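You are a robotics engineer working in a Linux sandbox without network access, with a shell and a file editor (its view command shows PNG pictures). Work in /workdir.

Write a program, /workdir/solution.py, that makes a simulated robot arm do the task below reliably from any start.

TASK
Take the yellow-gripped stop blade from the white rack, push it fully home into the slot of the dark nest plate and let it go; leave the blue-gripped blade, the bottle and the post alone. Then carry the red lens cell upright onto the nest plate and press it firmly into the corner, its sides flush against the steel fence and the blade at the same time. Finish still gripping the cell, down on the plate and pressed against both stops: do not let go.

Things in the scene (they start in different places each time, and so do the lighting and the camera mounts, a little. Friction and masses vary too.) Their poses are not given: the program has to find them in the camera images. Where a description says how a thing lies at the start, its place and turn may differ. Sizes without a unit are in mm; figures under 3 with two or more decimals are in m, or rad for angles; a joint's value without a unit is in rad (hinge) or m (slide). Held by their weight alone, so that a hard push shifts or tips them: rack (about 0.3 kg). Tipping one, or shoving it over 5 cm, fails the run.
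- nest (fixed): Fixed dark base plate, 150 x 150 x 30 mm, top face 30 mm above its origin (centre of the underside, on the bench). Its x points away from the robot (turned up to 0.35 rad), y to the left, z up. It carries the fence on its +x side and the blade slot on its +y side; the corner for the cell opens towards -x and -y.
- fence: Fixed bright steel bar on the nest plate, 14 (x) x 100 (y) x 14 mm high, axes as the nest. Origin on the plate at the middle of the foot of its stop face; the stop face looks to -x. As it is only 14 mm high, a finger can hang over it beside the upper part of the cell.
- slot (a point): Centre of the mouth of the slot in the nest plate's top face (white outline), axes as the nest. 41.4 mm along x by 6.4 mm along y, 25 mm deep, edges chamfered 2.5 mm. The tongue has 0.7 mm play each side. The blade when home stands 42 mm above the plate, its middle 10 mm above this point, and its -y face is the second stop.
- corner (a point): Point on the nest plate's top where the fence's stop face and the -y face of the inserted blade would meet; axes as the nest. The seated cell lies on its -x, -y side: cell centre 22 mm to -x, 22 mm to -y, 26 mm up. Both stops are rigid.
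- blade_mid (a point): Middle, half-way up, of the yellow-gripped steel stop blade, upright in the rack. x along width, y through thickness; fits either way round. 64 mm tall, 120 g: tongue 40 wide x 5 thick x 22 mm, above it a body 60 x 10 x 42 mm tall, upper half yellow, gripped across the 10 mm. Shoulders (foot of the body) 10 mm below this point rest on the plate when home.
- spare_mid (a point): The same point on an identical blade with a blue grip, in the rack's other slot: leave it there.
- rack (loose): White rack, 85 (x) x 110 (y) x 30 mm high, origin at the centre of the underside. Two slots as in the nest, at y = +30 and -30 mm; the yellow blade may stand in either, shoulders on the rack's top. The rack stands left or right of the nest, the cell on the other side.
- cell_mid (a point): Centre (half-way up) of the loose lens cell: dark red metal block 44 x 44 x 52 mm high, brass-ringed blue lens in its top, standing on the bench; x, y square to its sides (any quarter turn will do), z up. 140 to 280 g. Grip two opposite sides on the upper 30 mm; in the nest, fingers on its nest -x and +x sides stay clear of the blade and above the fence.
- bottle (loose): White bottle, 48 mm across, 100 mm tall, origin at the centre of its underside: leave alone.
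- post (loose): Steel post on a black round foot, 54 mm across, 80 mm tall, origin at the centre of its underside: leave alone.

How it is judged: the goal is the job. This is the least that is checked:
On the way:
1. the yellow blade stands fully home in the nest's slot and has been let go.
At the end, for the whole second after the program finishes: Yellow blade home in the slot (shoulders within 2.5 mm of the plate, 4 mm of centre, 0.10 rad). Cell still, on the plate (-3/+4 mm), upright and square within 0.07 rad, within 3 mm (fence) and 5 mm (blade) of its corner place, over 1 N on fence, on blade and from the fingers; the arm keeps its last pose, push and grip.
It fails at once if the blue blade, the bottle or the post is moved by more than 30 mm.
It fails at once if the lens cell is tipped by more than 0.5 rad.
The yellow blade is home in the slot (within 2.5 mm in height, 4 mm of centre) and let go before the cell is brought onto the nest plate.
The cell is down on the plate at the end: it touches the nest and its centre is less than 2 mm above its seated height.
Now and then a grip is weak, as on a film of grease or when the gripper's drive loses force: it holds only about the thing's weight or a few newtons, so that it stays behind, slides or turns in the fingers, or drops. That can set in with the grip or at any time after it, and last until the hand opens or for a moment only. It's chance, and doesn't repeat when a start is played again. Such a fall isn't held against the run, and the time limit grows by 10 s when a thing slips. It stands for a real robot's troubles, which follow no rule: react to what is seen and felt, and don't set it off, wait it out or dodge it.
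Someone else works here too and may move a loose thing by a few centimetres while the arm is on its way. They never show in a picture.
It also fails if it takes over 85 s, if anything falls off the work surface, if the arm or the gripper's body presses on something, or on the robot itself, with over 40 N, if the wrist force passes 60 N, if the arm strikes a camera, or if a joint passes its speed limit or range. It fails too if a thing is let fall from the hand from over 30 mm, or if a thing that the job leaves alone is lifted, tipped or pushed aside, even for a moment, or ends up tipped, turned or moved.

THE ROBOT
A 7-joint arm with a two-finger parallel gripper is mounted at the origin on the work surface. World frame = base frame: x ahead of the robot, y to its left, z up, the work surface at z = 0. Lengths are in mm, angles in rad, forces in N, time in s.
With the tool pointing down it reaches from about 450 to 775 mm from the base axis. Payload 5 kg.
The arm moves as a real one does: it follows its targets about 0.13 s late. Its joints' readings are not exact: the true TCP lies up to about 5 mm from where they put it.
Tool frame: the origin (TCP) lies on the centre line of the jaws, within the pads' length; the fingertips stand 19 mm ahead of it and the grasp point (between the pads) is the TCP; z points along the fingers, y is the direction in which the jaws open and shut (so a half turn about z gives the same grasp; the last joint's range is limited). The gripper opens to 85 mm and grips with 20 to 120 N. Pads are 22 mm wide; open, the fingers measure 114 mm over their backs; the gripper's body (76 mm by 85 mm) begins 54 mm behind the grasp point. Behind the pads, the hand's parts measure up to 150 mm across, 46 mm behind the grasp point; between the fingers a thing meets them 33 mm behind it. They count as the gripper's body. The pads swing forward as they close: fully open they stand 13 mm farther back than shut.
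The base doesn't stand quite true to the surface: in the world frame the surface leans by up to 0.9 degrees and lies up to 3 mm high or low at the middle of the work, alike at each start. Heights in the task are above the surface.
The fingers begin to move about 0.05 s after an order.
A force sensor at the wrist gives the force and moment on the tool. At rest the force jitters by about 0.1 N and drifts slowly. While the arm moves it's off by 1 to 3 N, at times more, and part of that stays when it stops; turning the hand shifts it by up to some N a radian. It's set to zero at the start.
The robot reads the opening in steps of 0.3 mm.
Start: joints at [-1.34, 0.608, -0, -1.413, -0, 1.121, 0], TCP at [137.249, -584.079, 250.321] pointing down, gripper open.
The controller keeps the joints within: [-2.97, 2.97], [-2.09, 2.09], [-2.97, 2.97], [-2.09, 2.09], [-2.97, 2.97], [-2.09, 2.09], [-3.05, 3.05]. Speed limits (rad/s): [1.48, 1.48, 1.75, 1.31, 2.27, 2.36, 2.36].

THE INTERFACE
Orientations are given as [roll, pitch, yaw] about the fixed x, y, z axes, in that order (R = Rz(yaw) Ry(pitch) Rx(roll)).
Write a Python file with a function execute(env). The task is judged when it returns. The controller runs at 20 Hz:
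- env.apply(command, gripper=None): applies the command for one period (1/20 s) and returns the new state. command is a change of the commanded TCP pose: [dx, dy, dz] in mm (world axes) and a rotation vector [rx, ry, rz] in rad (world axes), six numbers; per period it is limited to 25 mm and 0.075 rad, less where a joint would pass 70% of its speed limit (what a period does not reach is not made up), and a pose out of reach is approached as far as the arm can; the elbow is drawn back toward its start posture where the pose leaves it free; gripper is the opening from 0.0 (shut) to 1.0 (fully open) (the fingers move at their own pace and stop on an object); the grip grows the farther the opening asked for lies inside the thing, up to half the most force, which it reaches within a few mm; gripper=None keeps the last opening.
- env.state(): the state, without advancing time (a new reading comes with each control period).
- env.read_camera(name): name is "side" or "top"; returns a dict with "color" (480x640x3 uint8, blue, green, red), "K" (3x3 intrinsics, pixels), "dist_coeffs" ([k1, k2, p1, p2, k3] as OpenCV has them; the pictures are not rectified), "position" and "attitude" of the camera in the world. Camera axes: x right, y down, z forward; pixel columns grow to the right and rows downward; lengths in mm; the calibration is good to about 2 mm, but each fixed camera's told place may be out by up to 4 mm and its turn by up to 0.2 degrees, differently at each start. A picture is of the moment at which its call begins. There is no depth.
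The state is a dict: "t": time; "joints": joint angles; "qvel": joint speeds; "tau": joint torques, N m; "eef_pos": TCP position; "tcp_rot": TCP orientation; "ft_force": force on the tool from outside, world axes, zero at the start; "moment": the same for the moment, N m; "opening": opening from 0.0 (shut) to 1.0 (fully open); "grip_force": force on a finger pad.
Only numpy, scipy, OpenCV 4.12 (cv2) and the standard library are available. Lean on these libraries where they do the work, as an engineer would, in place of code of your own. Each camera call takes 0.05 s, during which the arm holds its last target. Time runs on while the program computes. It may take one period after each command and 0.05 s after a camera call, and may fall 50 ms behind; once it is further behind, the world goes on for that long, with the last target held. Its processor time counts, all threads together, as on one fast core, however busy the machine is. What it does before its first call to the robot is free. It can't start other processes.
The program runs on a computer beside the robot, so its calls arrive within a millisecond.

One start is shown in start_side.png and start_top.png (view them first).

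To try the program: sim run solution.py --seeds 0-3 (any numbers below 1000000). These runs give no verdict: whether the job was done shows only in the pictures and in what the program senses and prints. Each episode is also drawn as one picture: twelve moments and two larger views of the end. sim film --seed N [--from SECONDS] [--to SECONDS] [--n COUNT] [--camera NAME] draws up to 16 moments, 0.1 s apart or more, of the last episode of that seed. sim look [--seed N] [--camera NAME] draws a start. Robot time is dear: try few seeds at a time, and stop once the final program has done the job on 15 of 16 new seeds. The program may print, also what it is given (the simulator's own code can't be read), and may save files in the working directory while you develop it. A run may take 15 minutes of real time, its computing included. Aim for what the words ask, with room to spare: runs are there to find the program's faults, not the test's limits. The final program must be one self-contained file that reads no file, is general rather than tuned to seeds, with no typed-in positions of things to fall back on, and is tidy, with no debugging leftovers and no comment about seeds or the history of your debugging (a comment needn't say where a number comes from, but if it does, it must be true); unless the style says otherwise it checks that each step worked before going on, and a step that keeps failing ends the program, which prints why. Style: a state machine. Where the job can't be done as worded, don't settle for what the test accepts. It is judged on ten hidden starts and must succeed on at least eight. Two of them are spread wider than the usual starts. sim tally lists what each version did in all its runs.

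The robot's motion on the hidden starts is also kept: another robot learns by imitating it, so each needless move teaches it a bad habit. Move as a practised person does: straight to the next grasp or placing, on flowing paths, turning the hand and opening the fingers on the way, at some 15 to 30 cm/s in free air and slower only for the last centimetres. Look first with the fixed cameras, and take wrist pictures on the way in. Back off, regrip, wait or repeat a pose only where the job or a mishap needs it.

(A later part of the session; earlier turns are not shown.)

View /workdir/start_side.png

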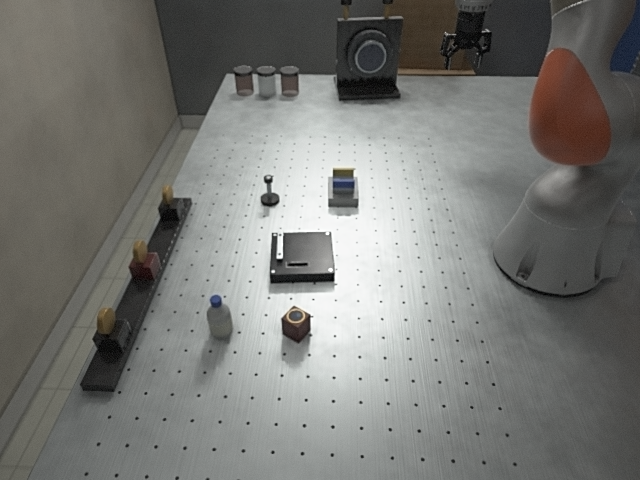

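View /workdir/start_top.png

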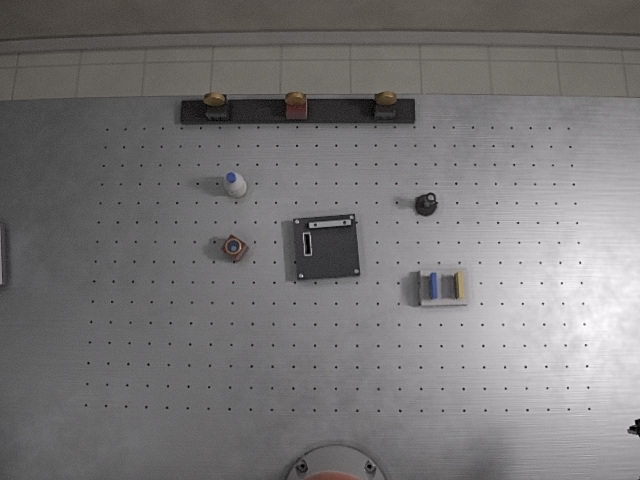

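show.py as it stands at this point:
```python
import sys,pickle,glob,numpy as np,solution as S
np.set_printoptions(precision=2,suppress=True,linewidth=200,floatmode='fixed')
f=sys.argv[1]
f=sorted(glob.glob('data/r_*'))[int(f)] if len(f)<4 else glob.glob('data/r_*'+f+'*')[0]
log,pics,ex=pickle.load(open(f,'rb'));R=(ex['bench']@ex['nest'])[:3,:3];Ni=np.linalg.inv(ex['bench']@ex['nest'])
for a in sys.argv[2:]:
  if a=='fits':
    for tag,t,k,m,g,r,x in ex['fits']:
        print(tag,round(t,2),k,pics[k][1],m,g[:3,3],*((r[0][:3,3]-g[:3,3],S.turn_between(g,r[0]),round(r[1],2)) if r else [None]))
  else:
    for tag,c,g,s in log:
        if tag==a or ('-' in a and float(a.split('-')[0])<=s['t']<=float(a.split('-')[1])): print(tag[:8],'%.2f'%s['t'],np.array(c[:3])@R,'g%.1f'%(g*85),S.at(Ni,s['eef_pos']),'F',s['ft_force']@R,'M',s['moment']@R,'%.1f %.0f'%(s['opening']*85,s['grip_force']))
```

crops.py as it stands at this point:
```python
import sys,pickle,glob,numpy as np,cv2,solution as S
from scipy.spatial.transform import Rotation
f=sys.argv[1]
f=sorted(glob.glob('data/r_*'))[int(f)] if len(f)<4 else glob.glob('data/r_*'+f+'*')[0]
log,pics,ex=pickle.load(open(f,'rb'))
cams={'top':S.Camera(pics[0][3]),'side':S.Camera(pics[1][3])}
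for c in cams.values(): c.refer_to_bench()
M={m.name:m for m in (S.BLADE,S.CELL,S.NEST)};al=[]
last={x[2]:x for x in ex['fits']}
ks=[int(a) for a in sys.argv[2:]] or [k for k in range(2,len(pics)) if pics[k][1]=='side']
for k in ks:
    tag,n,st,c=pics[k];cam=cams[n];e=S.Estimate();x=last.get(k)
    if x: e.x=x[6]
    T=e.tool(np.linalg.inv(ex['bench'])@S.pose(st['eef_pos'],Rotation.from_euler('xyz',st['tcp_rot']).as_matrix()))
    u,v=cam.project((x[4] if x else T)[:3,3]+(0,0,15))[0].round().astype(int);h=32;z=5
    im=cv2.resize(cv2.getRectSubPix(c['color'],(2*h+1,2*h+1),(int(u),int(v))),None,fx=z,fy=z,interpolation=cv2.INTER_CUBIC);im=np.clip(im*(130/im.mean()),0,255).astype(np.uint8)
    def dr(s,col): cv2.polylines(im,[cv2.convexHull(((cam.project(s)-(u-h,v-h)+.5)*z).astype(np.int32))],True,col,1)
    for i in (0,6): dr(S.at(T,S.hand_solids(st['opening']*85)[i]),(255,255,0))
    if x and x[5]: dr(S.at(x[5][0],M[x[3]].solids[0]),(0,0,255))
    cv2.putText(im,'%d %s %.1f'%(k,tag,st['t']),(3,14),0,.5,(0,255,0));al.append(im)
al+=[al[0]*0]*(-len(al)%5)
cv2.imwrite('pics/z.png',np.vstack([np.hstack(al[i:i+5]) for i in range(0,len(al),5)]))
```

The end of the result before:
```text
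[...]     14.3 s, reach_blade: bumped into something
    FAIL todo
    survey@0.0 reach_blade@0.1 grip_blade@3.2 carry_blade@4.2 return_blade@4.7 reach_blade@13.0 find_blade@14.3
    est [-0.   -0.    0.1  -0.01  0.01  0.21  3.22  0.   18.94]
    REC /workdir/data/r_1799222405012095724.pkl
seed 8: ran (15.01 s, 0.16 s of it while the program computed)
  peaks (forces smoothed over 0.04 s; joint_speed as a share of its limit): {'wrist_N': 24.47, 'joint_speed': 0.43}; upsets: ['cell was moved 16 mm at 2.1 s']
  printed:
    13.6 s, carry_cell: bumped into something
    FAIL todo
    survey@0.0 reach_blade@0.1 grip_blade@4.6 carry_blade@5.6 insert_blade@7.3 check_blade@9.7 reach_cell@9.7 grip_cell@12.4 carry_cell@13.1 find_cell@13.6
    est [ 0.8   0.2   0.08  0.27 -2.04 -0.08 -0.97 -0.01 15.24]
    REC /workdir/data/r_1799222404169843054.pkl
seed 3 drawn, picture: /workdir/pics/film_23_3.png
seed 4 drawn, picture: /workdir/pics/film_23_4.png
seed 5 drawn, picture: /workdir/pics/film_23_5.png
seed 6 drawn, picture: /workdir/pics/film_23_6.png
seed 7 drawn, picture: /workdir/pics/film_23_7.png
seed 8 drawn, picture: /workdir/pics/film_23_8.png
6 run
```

```bash
cd /workdir; echo S4; python3 show.py 381975 fits 3.6-4.3 6.0-7.4 | tail -n +5; python3 crops.py 381975; cp pics/z.png pics/z4.png; echo S7; python3 show.py 405012 fits 3.8-6.3 12.8-14.4| tail -n +5;  python3 crops.py 405012; cp pics/z.png pics/z7.png; echo S8; python3 show.py 404169 12.4-13.8;  python3 show.py 404169 fits | tail -8
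```

View /workdir/pics/z4.png

View /workdir/pics/z7.png

```text
S4
reach_blade 1.32 2 top blade [ 572.15 -296.29   40.00] [-0.20  0.10  0.00] [0.00 0.00 0.00] 0.99
reach_blade 1.62 3 top blade [ 572.15 -296.29   40.00] [-0.02  0.04  0.00] [ 0.00  0.00 -0.00] 0.99
reach_blade 1.93 4 top blade [ 572.15 -296.29   40.00] [0.03 0.02 0.00] [ 0.00  0.00 -0.00] 0.99
reach_blade 2.23 5 side blade [ 572.15 -296.29   40.00] [ 0.17 -1.86  0.00] [0.00 0.00 0.01] 0.99
reach_blade 2.52 6 side blade [ 572.15 -296.29   40.00] [ 0.60 -1.50  0.00] [0.00 0.00 0.00] 0.99
carry_blade 4.42 7 side blade [ 571.95 -295.86   47.31] [ 0.25 -1.07  1.61] [0.01 0.06 0.00] 0.97
carry_blade 4.78 8 side blade [ 575.15 -281.30   85.72] [ 0.20 -0.49  0.78] [-0.00 -0.01  0.00] 0.95
carry_blade 5.08 9 side blade [ 587.03 -209.50   96.34] [-0.66  0.12 -0.24] [-0.00 -0.00  0.00] 0.95
carry_blade 5.42 10 side blade [ 601.94 -115.97   96.18] [ 0.48 -0.45  0.66] [-0.00 -0.00  0.00] 0.97
carry_blade 5.78 11 side blade [615.76 -30.50  89.08] [-0.23 -0.17  0.18] [-0.00 -0.01 -0.00] 0.97
insert_blade 6.08 12 side blade [617.84 -14.68  69.34] [ 0.04 -0.36  0.42] [-0.00 -0.01  0.00] 0.98
insert_blade 7.33 13 side blade [617.98 -14.47  58.03] [-0.24 -0.41  0.44] [-0.00 -0.02 -0.00] 0.98
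insert_blade 8.38 14 side blade [619.11 -11.30  62.09] [-0.16 -0.30  0.33] [-0.01 -0.02 -0.00] 0.98
insert_blade 9.43 15 side blade [617.07 -17.85  62.09] [ 0.08 -0.27  0.33] [-0.00 -0.01 -0.00] 0.98
insert_blade 10.53 16 side blade [621.88 -15.48  61.75] [-0.28  0.24 -0.31] [-0.00 -0.00 -0.00] 0.97
insert_blade 11.68 17 side blade [614.35 -13.26  61.72] [-0.12 -0.08  0.08] [-0.01 -0.03 -0.00] 0.98
insert_blade 12.78 18 side blade [620.14  -7.84  62.25] [ 0.58 -0.19  0.29] [-0.00 -0.01 -0.00] 0.98
insert_blade 13.97 19 side blade [616.07 -21.13  62.21] [ 0.61 -0.05  0.13] [-0.01 -0.02 -0.00] 0.98
insert_blade 15.12 20 side blade [623.05 -11.85  62.19] [ 0.45 -0.13  0.20] [-0.01 -0.02 -0.00] 0.97
insert_blade 16.27 21 side blade [613.11 -17.11  62.12] [ 0.24 -0.19  0.24] [-0.01 -0.03 -0.00] 0.98
insert_blade 17.38 22 side blade [620.75 -19.44  62.17] [ 0.19  0.49 -0.55] [0.01 0.02 0.00] 0.97
insert_blade 18.57 23 side blade [615.36  -9.53  62.08] [-0.01 -0.17  0.19] [-0.00 -0.00 -0.00] 0.98
grip_bla 3.62 [0.00 0.00 0.00] g18.7 [  48.18 -237.94   66.00] F [0.99 0.34 0.34] M [ 0.00 -0.03  0.02] 20.1 0
grip_bla 3.67 [0.00 0.00 0.00] g17.5 [  48.18 -237.93   66.00] F [1.08 0.38 0.31] M [ 0.03 -0.04  0.01] 18.9 0
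grip_bla 3.73 [0.00 0.00 0.00] g16.3 [  48.17 -237.94   65.99] F [1.11 0.25 0.41] M [ 0.02 -0.03  0.00] 17.4 0
grip_bla 3.77 [0.00 0.00 0.00] g15.1 [  48.18 -237.95   66.00] F [0.91 0.29 0.47] M [ 0.01 -0.04  0.00] 16.3 0
grip_bla 3.83 [0.00 0.00 0.00] g13.9 [  48.18 -237.95   66.01] F [1.11 0.61 0.34] M [ 0.02 -0.03 -0.00] 15.1 0
grip_bla 3.88 [0.00 0.00 0.00] g12.7 [  48.18 -237.93   66.00] F [0.82 0.60 0.29] M [ 0.07 -0.02  0.01] 13.9 0
grip_bla 3.92 [-0.15  1.53  0.00] g13.9 [  48.17 -237.89   66.00] F [0.93 0.43 0.09] M [ 0.06 -0.05  0.01] 12.7 0
grip_bla 3.98 [-0.07  0.66  0.00] g13.9 [  48.13 -237.51   66.00] F [ 0.96 -0.25  0.27] M [ 0.01 -0.02 -0.00] 13.9 0
grip_bla 4.03 [0.00 0.00 0.00] g11.7 [  48.05 -236.81   65.99] F [ 0.86  0.33 -0.15] M [ 0.03 -0.02  0.01] 13.9 0
grip_bla 4.08 [0.00 0.00 0.00] g9.5 [  48.01 -236.25   66.00] F [ 0.80  0.49 -0.05] M [ 0.03 -0.02 -0.01] 11.8 0
grip_bla 4.12 [0.00 0.00 0.00] g0.0 [  48.00 -235.98   66.02] F [1.27 0.10 0.38] M [-0.03 -0.04  0.01] 9.8 12
grip_bla 4.17 [0.00 0.00 0.00] g0.0 [  48.05 -235.91   66.11] F [ 0.92 -0.50  1.34] M [-0.08  0.00  0.00] 9.2 59
carry_bl 4.22 [ 0.00 -0.00  1.31] g0.0 [  48.04 -235.88   66.13] F [ 1.51 -0.26  0.22] M [-0.04 -0.07  0.01] 9.2 59
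carry_bl 4.28 [-0.00  0.00  2.24] g0.0 [  47.90 -235.80   66.42] F [ 0.90  0.08 -2.02] M [ 0.00 -0.02  0.00] 9.2 59
carry_bl 6.03 [ 0.02  0.03 -0.00] g0.0 [ 8.31 46.91 96.21] F [ 0.94  0.52 -2.36] M [ 0.04 -0.03  0.00] 9.2 59
insert_b 6.08 [0.00 0.00 0.00] g0.0 [ 8.27 47.13 94.63] F [ 1.13  0.21 -2.06] M [ 0.01 -0.03  0.00] 9.2 59
insert_b 6.17 [-0.00  0.06 -0.80] g0.0 [ 8.33 47.31 93.51] F [ 1.03  0.24 -1.43] M [ 0.02 -0.03  0.01] 9.2 59
insert_b 6.22 [-0.00  0.12 -1.48] g0.0 [ 8.38 47.37 93.12] F [ 1.22  0.38 -0.47] M [ 0.01 -0.03  0.00] 9.2 59
insert_b 6.28 [-0.00  0.06 -0.80] g0.0 [ 8.40 47.43 92.38] F [ 0.92 -0.10 -0.78] M [ 0.00 -0.03  0.01] 9.2 59
insert_b 6.33 [ 0.00 -0.00 -0.80] g0.0 [ 8.39 47.50 91.45] F [ 0.82 -0.33 -0.97] M [-0.00 -0.03  0.01] 9.2 59
insert_b 6.38 [-0.00 -0.00 -0.66] g0.0 [ 8.37 47.55 90.57] F [ 0.82 -0.32 -0.93] M [-0.01 -0.02  0.02] 9.2 59
insert_b 6.42 [-0.00 -0.00 -0.54] g0.0 [ 8.36 47.58 89.76] F [ 0.74 -0.15 -1.35] M [ 0.00 -0.01  0.01] 9.2 59
insert_b 6.47 [-0.00 -0.00 -0.45] g0.0 [ 8.37 47.59 89.07] F [ 0.70 -0.15 -1.46] M [ 0.01 -0.02  0.02] 9.2 59
insert_b 6.53 [-0.00 -0.00 -0.45] g0.0 [ 8.36 47.60 88.48] F [ 0.99  0.16 -1.03] M [ 0.00 -0.02  0.00] 9.2 59
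insert_b 6.58 [ 0.00 -0.00 -0.46] g0.0 [ 8.37 47.59 87.96] F [ 0.79  0.41 -1.08] M [ 0.01 -0.02 -0.00] 9.2 59
insert_b 6.62 [-0.00 -0.00 -0.46] g0.0 [ 8.37 47.60 87.47] F [ 0.93  0.04 -0.74] M [ 0.01 -0.02  0.01] 9.2 59
insert_b 6.67 [ 0.00 -0.00 -0.47] g0.0 [ 8.37 47.60 87.00] F [ 1.19 -0.07 -0.99] M [ 0.01 -0.03  0.01] 9.2 59
insert_b 6.72 [-0.00 -0.00 -0.47] g0.0 [ 8.38 47.60 86.53] F [ 1.20  0.18 -1.10] M [ 0.00 -0.02  0.01] 9.2 59
insert_b 6.78 [-0.00 -0.00 -0.48] g0.0 [ 8.37 47.60 86.06] F [ 1.03  0.21 -1.12] M [ 0.02 -0.03  0.01] 9.2 59
insert_b 6.83 [-0.00 -0.00 -0.48] g0.0 [ 8.37 47.60 85.59] F [ 1.17  0.39 -0.79] M [ 0.02 -0.03  0.00] 9.2 59
insert_b 6.88 [ 0.00 -0.00 -0.49] g0.0 [ 8.37 47.61 85.12] F [ 1.36  0.23 -1.30] M [ 0.01 -0.04  0.00] 9.2 59
insert_b 6.92 [-0.00 -0.00 -0.49] g0.0 [ 8.38 47.60 84.63] F [ 1.39  0.26 -0.90] M [ 0.01 -0.03  0.01] 9.2 59
insert_b 6.97 [ 0.00 -0.00 -0.50] g0.0 [ 8.37 47.60 84.14] F [ 1.54 -0.19 -1.19] M [ 0.00 -0.03  0.01] 9.2 59
insert_b 7.03 [-0.00 -0.00 -0.55] g0.0 [ 8.37 47.60 83.65] F [ 0.82  0.06 -0.09] M [ 0.00 -0.02  0.01] 9.2 59
insert_b 7.08 [ 0.00 -0.00 -0.69] g0.0 [ 8.45 47.63 83.33] F [-2.07 -0.75 14.81] M [-0.21  0.67 -0.01] 9.2 61
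insert_b 7.12 [-0.12 -0.03  1.15] g0.0 [ 8.53 47.66 83.10] F [-3.98 -1.11 23.36] M [-0.36  1.17 -0.01] 9.2 62
insert_b 7.17 [-0.21 -0.05 -0.20] g0.0 [ 8.53 47.66 83.12] F [-3.03 -0.66 18.39] M [-0.27  0.92 -0.02] 9.2 62
insert_b 7.22 [-0.17 -0.03 -0.01] g0.0 [ 8.46 47.65 83.18] F [-1.93 -0.50 16.45] M [-0.18  0.67 -0.00] 9.2 62
insert_b 7.28 [-0.11 -0.02  0.06] g0.0 [ 8.38 47.64 83.21] F [-0.94 -0.21 15.66] M [-0.13  0.42 -0.00] 9.2 61
insert_b 7.33 [0.00 0.00 0.44] g0.0 [ 8.31 47.61 83.25] F [ 0.38  0.33 13.91] M [-0.06  0.18  0.01] 9.2 61
S7
reach_blade 1.43 2 top blade [ 580.41 -316.38   40.00] [-0.06 -0.13  0.00] [ 0.00  0.00 -0.00] 0.99
reach_blade 1.73 3 top blade [ 580.41 -316.38   40.00] [-0.08 -0.06  0.00] [0.00 0.00 0.00] 0.99
reach_blade 2.02 4 top blade [ 580.41 -316.38   40.00] [-0.07 -0.02  0.00] [0.00 0.00 0.00] 0.99
reach_blade 2.33 5 side blade [ 580.41 -316.38   40.00] [ 0.66 -0.91  0.00] [ 0.00  0.00 -0.01] 1.0
reach_blade 2.62 6 side blade [ 580.41 -316.38   40.00] [ 0.97 -0.60  0.00] [ 0.00  0.00 -0.06] 0.99
carry_blade 4.47 7 side blade [ 580.14 -316.26   47.28] [-1.24 -1.78  2.62] [-0.02  0.12  0.00] 0.94
return_blade 12.78 8 side blade [ 572.29 -317.87   48.25] [ 4.54 -1.61  2.96] [ 0.07 -0.36  0.00] 0.96
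reach_blade 13.22 9 side blade [ 580.41 -316.38   40.00] [-13.59 -21.00   0.00] [ 0.00  0.00 -0.59] 0.97
reach_blade 13.93 10 side blade [ 566.82 -337.38   40.00] [0.12 2.09 0.00] [0.00 0.00 0.06] 0.89
find_blade 14.28 11 side blade [ 566.82 -337.38   40.00] [-1.81  7.72  0.00] [0.00 0.00 0.72] 0.94
grip_bla 3.83 [0.00 0.00 0.00] g16.3 [  31.13 -275.53   66.01] F [-0.42  0.08 -0.16] M [0.00 0.02 0.01] 17.4 0
grip_bla 3.88 [0.00 0.00 0.00] g15.1 [  31.12 -275.52   66.00] F [-0.47 -0.00 -0.16] M [0.00 0.02 0.02] 16.3 0
grip_bla 3.92 [0.00 0.00 0.00] g13.9 [  31.12 -275.53   66.00] F [-0.72  0.00 -0.05] M [0.01 0.02 0.02] 15.1 0
grip_bla 3.98 [0.00 0.00 0.00] g12.7 [  31.13 -275.52   66.00] F [-0.41  0.01 -0.15] M [ 0.01  0.02 -0.00] 13.9 0
grip_bla 4.03 [0.00 0.00 0.00] g11.5 [  31.13 -275.52   66.00] F [-0.52  0.10 -0.01] M [0.01 0.01 0.00] 12.7 0
grip_bla 4.08 [0.00 0.00 0.00] g10.3 [  31.13 -275.53   66.01] F [-0.47 -0.01  0.11] M [0.01 0.02 0.00] 11.5 0
grip_bla 4.12 [0.00 0.00 0.00] g9.1 [  31.13 -275.52   66.01] F [-0.71  0.10 -0.19] M [0.05 0.03 0.00] 10.3 0
grip_bla 4.17 [0.00 0.00 0.00] g0.0 [  31.14 -275.52   66.04] F [-0.76  0.11  0.88] M [0.04 0.07 0.01] 9.5 21
grip_bla 4.22 [0.00 0.00 0.00] g0.0 [  31.20 -275.54   66.12] F [-0.99  0.00  1.84] M [0.05 0.15 0.00] 8.9 60
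carry_bl 4.28 [0.00 0.00 1.31] g0.0 [  31.18 -275.54   66.14] F [-0.14 -0.14  0.53] M [-0.00 -0.01  0.01] 8.9 60
carry_bl 4.33 [-0.00 -0.00  2.24] g0.0 [  31.07 -275.50   66.43] F [-0.81 -0.02 -1.87] M [-0.00  0.03  0.01] 8.9 60
carry_bl 4.38 [-0.00  0.00  4.32] g0.0 [  31.01 -275.50   67.50] F [-0.25 -0.01 -2.05] M [0.01 0.02 0.00] 8.9 60
carry_bl 4.42 [ 0.00 -0.00  5.45] g0.0 [  30.96 -275.47   69.75] F [ 0.12 -0.32 -2.32] M [-0.00  0.02  0.01] 8.9 60
carry_bl 4.47 [ 0.00 -0.00  8.25] g0.0 [  30.94 -275.47   73.40] F [ 0.09  0.49 -3.41] M [-0.00  0.01 -0.01] 8.9 60
carry_bl 4.58 [ 0.00 -0.00  3.30] g0.0 [  31.20 -275.55   83.16] F [-0.86  0.58  0.20] M [ 0.05  0.03 -0.00] 9.2 43
carry_bl 4.62 [-0.00  0.03  1.99] g0.0 [  31.20 -275.55   86.51] F [-0.99  0.30 -0.56] M [0.01 0.01 0.01] 9.2 40
carry_bl 4.67 [-0.00  0.05  0.89] g0.0 [  31.18 -275.54   89.30] F [-0.85  0.04 -0.58] M [0.01 0.01 0.01] 9.2 40
return_b 4.72 [-0.14 -0.07 -0.65] g0.0 [  31.20 -275.52   91.37] F [0.16 0.08 0.25] M [ 0.02 -0.00  0.00] 9.2 40
return_b 4.78 [-0.34 -0.17 -1.55] g0.0 [  31.25 -275.38   92.37] F [0.40 0.74 0.12] M [ 0.03 -0.02  0.01] 9.2 40
return_b 4.83 [-0.41 -0.20 -1.85] g0.0 [  31.29 -275.27   92.27] F [ 0.36  0.87 -0.33] M [ 0.02 -0.03  0.01] 9.2 40
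return_b 4.88 [-0.34 -0.17 -1.55] g0.0 [  31.05 -275.34   91.25] F [-0.27  0.15 -0.86] M [-0.00  0.03  0.02] 9.2 40
return_b 4.92 [-0.14 -0.07 -0.65] g0.0 [  30.58 -275.58   89.86] F [-0.98 -0.54 -1.14] M [-0.05  0.12  0.01] 9.2 40
return_b 4.97 [-0.01 -0.01 -0.79] g0.0 [  30.00 -275.94   88.65] F [-1.79 -0.31 -1.05] M [-0.07  0.19  0.00] 9.2 40
return_b 5.03 [-0.04 -0.01 -0.66] g0.0 [  29.63 -276.23   87.76] F [-1.64 -0.35 -0.90] M [-0.08  0.19  0.01] 9.2 40
return_b 5.08 [-0.03 -0.01 -0.54] g0.0 [  29.54 -276.30   87.03] F [-1.25  0.08 -0.66] M [-0.07  0.18  0.01] 9.2 40
return_b 5.12 [-0.01 -0.00 -0.45] g0.0 [  29.56 -276.30   86.39] F [-0.91  0.29 -0.82] M [-0.06  0.19  0.01] 9.2 40
return_b 5.17 [ 0.00  0.00 -0.45] g0.0 [  29.58 -276.25   85.81] F [-0.70 -0.13 -1.15] M [-0.04  0.19  0.01] 9.2 40
return_b 5.22 [ 0.00  0.00 -0.46] g0.0 [  29.60 -276.16   85.28] F [-1.06 -0.01 -0.87] M [-0.05  0.18  0.01] 9.2 40
return_b 5.28 [-0.00  0.00 -0.46] g0.0 [  29.61 -276.18   84.84] F [-2.30 -0.48  2.78] M [-0.05  0.35  0.02] 9.2 40
return_b 5.33 [-0.06 -0.02  0.73] g0.0 [  29.62 -276.22   84.45] F [-2.57 -0.66  2.57] M [-0.12  0.35  0.01] 9.2 40
return_b 5.38 [-0.08 -0.03 -0.20] g0.0 [  29.59 -276.24   84.31] F [-2.36 -0.74  2.64] M [-0.10  0.33  0.03] 9.2 40
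return_b 5.42 [-0.07 -0.03 -0.20] g0.0 [  29.58 -276.24   84.33] F [-2.09 -0.31  2.40] M [-0.08  0.30  0.02] 9.2 40
return_b 5.47 [-0.05 -0.01 -0.11] g0.0 [  29.54 -276.26   84.28] F [-2.03 -0.21  2.54] M [-0.08  0.32  0.02] 9.2 40
return_b 5.53 [-0.05 -0.01 -0.05] g0.0 [  29.48 -276.29   84.17] F [-2.25 -0.27  2.73] M [-0.08  0.35  0.03] 9.2 40
return_b 5.58 [-0.06 -0.01 -0.10] g0.0 [  29.42 -276.30   84.07] F [-2.58 -0.28  2.78] M [-0.08  0.36  0.02] 9.2 40
return_b 5.62 [-0.07 -0.01 -0.10] g0.0 [  29.36 -276.32   83.99] F [-2.33 -0.52  2.83] M [-0.10  0.36  0.02] 9.2 40
return_b 5.67 [-0.06 -0.02 -0.09] g0.0 [  29.31 -276.34   83.89] F [-2.25 -0.50  2.80] M [-0.11  0.37  0.01] 9.2 40
return_b 5.72 [-0.06 -0.02 -0.10] g0.0 [  29.23 -276.35   83.79] F [-2.30 -0.50  2.97] M [-0.10  0.35  0.02] 9.2 40
return_b 5.78 [-0.06 -0.02 -0.10] g0.0 [  29.17 -276.38   83.70] F [-2.24 -0.22  3.12] M [-0.11  0.35  0.02] 9.2 40
return_b 5.83 [-0.06 -0.01 -0.08] g0.0 [  29.11 -276.40   83.60] F [-2.37 -0.49  2.92] M [-0.11  0.36  0.02] 9.2 40
return_b 5.88 [-0.07 -0.02 -0.10] g0.0 [  29.05 -276.42   83.51] F [-2.14 -0.24  2.93] M [-0.11  0.35  0.02] 9.2 40
return_b 5.92 [-0.05 -0.01 -0.09] g0.0 [  28.99 -276.44   83.43] F [-2.07 -0.35  2.95] M [-0.11  0.35  0.01] 9.2 40
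return_b 5.97 [-0.05 -0.01 -0.09] g0.0 [  28.93 -276.45   83.33] F [-2.23 -0.63  2.87] M [-0.12  0.36 -0.00] 9.2 40
return_b 6.03 [-0.06 -0.02 -0.10] g0.0 [  28.87 -276.48   83.24] F [-2.04 -0.44  3.06] M [-0.12  0.35  0.02] 9.2 40
return_b 6.08 [-0.05 -0.02 -0.09] g0.0 [  28.82 -276.50   83.15] F [-2.19 -0.57  2.97] M [-0.14  0.36  0.00] 9.2 40
return_b 6.12 [-0.06 -0.02 -0.09] g0.0 [  28.76 -276.51   83.05] F [-2.14 -0.52  3.05] M [-0.14  0.36  0.01] 9.2 40
return_b 6.17 [-0.05 -0.02 -0.10] g0.0 [  28.71 -276.54   82.97] F [-2.30 -0.36  2.87] M [-0.13  0.35  0.01] 9.2 40
return_b 6.22 [-0.06 -0.02 -0.08] g0.0 [  28.65 -276.55   82.87] F [-2.24 -0.48  2.99] M [-0.13  0.35  0.01] 9.2 40
return_b 6.28 [-0.06 -0.02 -0.10] g0.0 [  28.59 -276.57   82.77] F [-2.19 -0.30  3.18] M [-0.13  0.35  0.01] 9.2 40
return_b 12.88 [0.00 0.00 0.00] g24.0 [  21.95 -279.14   70.91] F [-1.55  0.00  5.26] M [0.01 0.16 0.01] 9.2 65
return_b 12.93 [0.00 0.00 0.00] g24.0 [  21.87 -279.08   70.84] F [-0.37  0.23  0.01] M [-0.04  0.14 -0.00] 15.1 0
return_b 12.97 [0.00 0.00 0.00] g24.0 [  21.83 -279.05   70.81] F [-0.46  0.32  0.08] M [-0.04  0.14  0.01] 22.5 0
reach_bl 13.03 [ 0.00 -0.00  1.28] g24.0 [  21.82 -279.06   70.85] F [-0.48  0.25 -0.04] M [-0.05  0.14  0.00] 23.9 0
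reach_bl 13.07 [-0.00  0.00  2.25] g24.0 [  21.77 -279.05   71.21] F [-0.32  0.13 -0.44] M [-0.04  0.13 -0.00] 23.9 0
reach_bl 13.12 [ 0.00 -0.00  4.36] g24.0 [  21.73 -279.03   72.33] F [-0.71  0.02 -0.65] M [-0.03  0.16  0.01] 23.9 0
reach_bl 13.18 [-0.00  0.00  5.45] g24.0 [  21.69 -279.02   74.61] F [-0.22 -0.04 -1.24] M [-0.05  0.14 -0.01] 23.9 0
reach_bl 13.22 [-0.00  0.00  8.25] g24.0 [  21.67 -279.02   78.27] F [-1.00 -0.22 -2.05] M [-0.04  0.17  0.01] 23.9 0
reach_bl 13.32 [ 0.00 -0.00  4.73] g24.0 [  21.91 -279.10   88.05] F [ 0.02 -0.58 -0.22] M [-0.07  0.14  0.02] 23.9 0
reach_bl 13.38 [ 0.00 -0.11  3.43] g32.0 [  21.86 -279.11   91.78] F [-0.79 -0.78 -0.11] M [-0.05  0.15  0.01] 23.9 0
reach_bl 13.43 [-0.05 -0.45  3.40] g32.0 [  21.80 -279.18   95.49] F [-1.23 -0.31 -0.20] M [-0.04  0.16  0.02] 29.9 0
reach_bl 13.47 [-0.11 -0.84  2.91] g32.0 [  21.76 -279.40   99.05] F [-0.61  0.02 -0.19] M [-0.02  0.14  0.01] 31.9 0
reach_bl 13.53 [-0.14 -1.16  2.43] g32.0 [  21.70 -279.85  102.38] F [-1.10 -0.20 -0.29] M [-0.03  0.15  0.00] 31.9 0
reach_bl 13.57 [-0.07 -1.35  1.91] g32.0 [  21.64 -280.58  105.34] F [-0.50  0.02 -0.05] M [-0.03  0.13  0.01] 31.9 0
reach_bl 13.62 [ 0.32 -1.39  1.18] g32.0 [  21.59 -281.53  107.87] F [-0.68  0.46  0.34] M [-0.02  0.12  0.02] 31.9 0
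reach_bl 13.68 [ 0.73 -1.55  0.31] g32.0 [  21.66 -282.71  109.88] F [-0.44 -0.59  0.03] M [-0.02  0.11 -0.00] 31.9 0
reach_bl 13.72 [ 0.82 -1.83  0.00] g32.0 [  21.95 -284.08  111.22] F [-1.22 -0.16 -0.40] M [-0.01  0.11  0.02] 31.9 0
reach_bl 13.78 [ 0.43 -2.09 -0.56] g32.0 [  22.46 -285.62  111.95] F [-0.45  0.57  0.69] M [0.01 0.09 0.02] 31.9 0
reach_bl 13.82 [-0.15 -2.32 -1.40] g32.0 [  23.01 -287.36  112.12] F [-0.59  0.42  0.59] M [0.02 0.05 0.02] 31.9 0
reach_bl 13.88 [-0.49 -2.33 -2.00] g32.0 [  23.35 -289.31  111.67] F [-0.84  0.78 -0.23] M [0.02 0.03 0.01] 31.9 0
reach_bl 13.93 [-0.73 -2.64 -4.83] g32.0 [  23.36 -291.45  110.53] F [-0.28  0.02  0.13] M [0.07 0.06 0.01] 31.9 0
reach_bl 14.03 [-0.47 -1.45 -9.93] g32.0 [  23.11 -295.49  106.26] F [-0.40 -0.21  1.47] M [-0.01  0.02 -0.00] 31.9 0
reach_bl 14.07 [-0.09 -0.22 -5.50] g32.0 [  22.86 -296.82  102.20] F [ 3.97  2.71 21.23] M [ 1.18 -1.51 -0.08] 31.9 10
reach_bl 14.12 [0.31 0.39 2.75] g32.0 [  23.52 -297.55   97.68] F [ 3.49  5.06 12.32] M [ 1.18 -0.67  0.03] 31.9 6
reach_bl 14.18 [0.68 0.85 6.05] g32.0 [  22.34 -298.02   93.74] F [-1.49 -0.89 -3.58] M [-0.05  0.07  0.00] 31.9 0
reach_bl 14.22 [0.68 0.85 6.05] g32.0 [  22.03 -297.88   93.81] F [-1.76 -0.35 -2.27] M [-0.01  0.05  0.00] 31.9 0
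reach_bl 14.28 [0.31 0.39 2.75] g32.0 [  22.50 -297.46   97.02] F [-1.06  0.05 -0.08] M [0.01 0.03 0.01] 31.9 0
S8
grip_cel 12.41 [0.00 0.00 0.00] g63.6 [ -52.77 -139.22   41.08] F [ 0.39 -0.25  0.25] M [ 0.01  0.00 -0.01] 68.0 0
grip_cel 12.46 [0.00 0.00 0.00] g59.1 [ -52.75 -139.23   41.00] F [0.60 0.03 0.21] M [ 0.01 -0.01 -0.01] 63.9 0
grip_cel 12.51 [0.00 0.00 0.00] g54.7 [ -52.74 -139.23   40.96] F [ 0.47 -0.07  0.28] M [ 0.01  0.00 -0.02] 59.4 0
grip_cel 12.56 [0.00 0.00 0.00] g53.5 [ -52.74 -139.24   40.94] F [0.46 0.03 0.26] M [ 0.02 -0.00 -0.00] 55.0 0
grip_cel 12.61 [0.00 0.00 0.00] g52.3 [ -52.74 -139.24   40.94] F [ 0.35 -0.15  0.21] M [ 0.01 -0.00 -0.00] 53.5 0
grip_cel 12.66 [0.00 0.00 0.00] g51.1 [ -52.74 -139.24   40.93] F [ 0.42 -0.03  0.30] M [ 0.01 -0.01  0.00] 52.3 0
grip_cel 12.71 [0.00 0.00 0.00] g49.9 [ -52.74 -139.24   40.93] F [ 0.45 -0.00  0.23] M [-0.00 -0.01 -0.02] 51.1 0
grip_cel 12.76 [0.00 0.00 0.00] g48.7 [ -52.74 -139.24   40.93] F [ 0.58 -0.12  0.41] M [ 0.00 -0.00 -0.00] 50.0 0
grip_cel 12.81 [0.00 0.00 0.00] g47.5 [ -52.75 -139.25   40.93] F [ 0.22 -0.28  0.56] M [-0.01  0.05 -0.02] 48.8 0
grip_cel 12.86 [-1.73 -0.65  0.00] g48.8 [ -52.78 -139.26   40.93] F [ 0.99 -0.18  0.33] M [ 0.02 -0.03 -0.00] 47.6 0
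grip_cel 12.91 [-0.74 -0.28  0.00] g48.8 [ -53.24 -139.42   40.93] F [ 1.00  0.41 -0.02] M [ 0.03 -0.02 -0.01] 48.8 0
grip_cel 12.96 [0.00 0.00 0.00] g46.1 [ -54.03 -139.72   40.92] F [ 0.68 -0.07 -0.10] M [ 0.00  0.02 -0.00] 48.8 0
grip_cel 13.01 [0.00 0.00 0.00] g43.5 [ -54.61 -139.96   40.93] F [ 0.39 -0.62 -0.20] M [-0.02  0.03 -0.01] 46.1 0
grip_cel 13.06 [0.00 0.00 0.00] g0.0 [ -54.80 -140.14   41.07] F [1.35 1.94 9.79] M [ 0.50 -0.28 -0.01] 44.0 28
grip_cel 13.11 [0.00 0.00 0.00] g0.0 [ -54.79 -140.21   41.24] F [ 1.11  2.30 12.46] M [ 0.57 -0.29  0.00] 43.5 58
carry_ce 13.16 [-0.00  0.00  1.30] g0.0 [ -54.80 -140.22   41.27] F [2.28 1.99 9.28] M [ 0.43 -0.44 -0.02] 43.5 58
carry_ce 13.21 [-0.00  0.00  2.25] g0.0 [ -55.01 -140.18   41.51] F [ 0.03  0.29 -3.72] M [ 0.01  0.02 -0.00] 43.5 60
carry_ce 13.26 [0.00 0.00 4.34] g0.0 [ -55.25 -140.11   42.49] F [ 0.71  0.17 -4.02] M [-0.01  0.00 -0.01] 43.5 60
carry_ce 13.31 [0.08 0.17 6.13] g0.0 [ -55.33 -140.06   44.75] F [ 0.72  0.56 -3.36] M [ 0.01  0.00 -0.01] 43.5 60
carry_ce 13.36 [ 0.72  1.60 12.32] g0.0 [ -55.32 -139.96   48.69] F [ 0.09 -0.35 -5.44] M [-0.04  0.01 -0.00] 43.5 60
carry_ce 13.41 [-0.12 -0.21 -2.34] g0.0 [ -55.14 -139.47   55.10] F [-0.05  0.07 -0.00] M [ 0.01  0.01 -0.01] 43.5 60
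carry_ce 13.46 [-0.29 -0.51 -5.59] g0.0 [ -54.58 -139.19   60.28] F [0.72 0.49 2.21] M [ 0.02 -0.04 -0.01] 43.5 60
carry_ce 13.51 [-0.35 -0.60 -6.67] g0.0 [ -54.37 -139.22   61.15] F [ 0.93 -0.18  1.34] M [ 0.02 -0.03 -0.01] 43.5 60
carry_ce 13.56 [-0.29 -0.51 -5.59] g0.0 [ -54.55 -139.42   58.48] F [ 1.02  0.05 -0.48] M [ 0.01 -0.03 -0.01] 43.5 60
carry_ce 13.61 [-0.12 -0.21 -2.34] g0.0 [ -54.92 -139.72   54.05] F [ 0.82  0.05 -2.02] M [ 0.01 -0.01 -0.01] 43.5 60
insert_blade 7.36 12 side blade [498.86 -12.00  69.66] [-1.76 -0.43  0.57] [-0.01  0.03  0.00] 0.98
check_blade 9.71 13 side blade [499.10 -11.95  40.00] [-0.73 -0.15  0.61] [0.00 0.00 0.00] 0.97
reach_cell 10.56 14 side cell [ 460.75 -220.54   26.00] [12.13 13.54  0.00] [0.00 0.00 0.10] 0.95
reach_cell 10.86 15 side cell [ 472.88 -207.01   26.00] [-1.25  1.69  0.00] [ 0.00  0.00 -0.03] 0.95
reach_cell 11.11 16 side cell [ 472.88 -207.01   26.00] [-2.26 -1.24  0.00] [ 0.00  0.00 -0.20] 0.97
reach_cell 11.41 17 side cell [ 472.88 -207.01   26.00] [-2.22 -1.42  0.00] [ 0.00  0.00 -0.11] 0.96
reach_cell 11.66 18 side cell [ 472.88 -207.01   26.00] [-2.45 -0.63  0.00] [ 0.00  0.00 -0.13] 0.94
find_cell 13.61 19 side cell [ 472.88 -207.01   26.00] [ -3.19 -17.99   0.00] [ 0.00  0.00 -0.10] 0.92
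```

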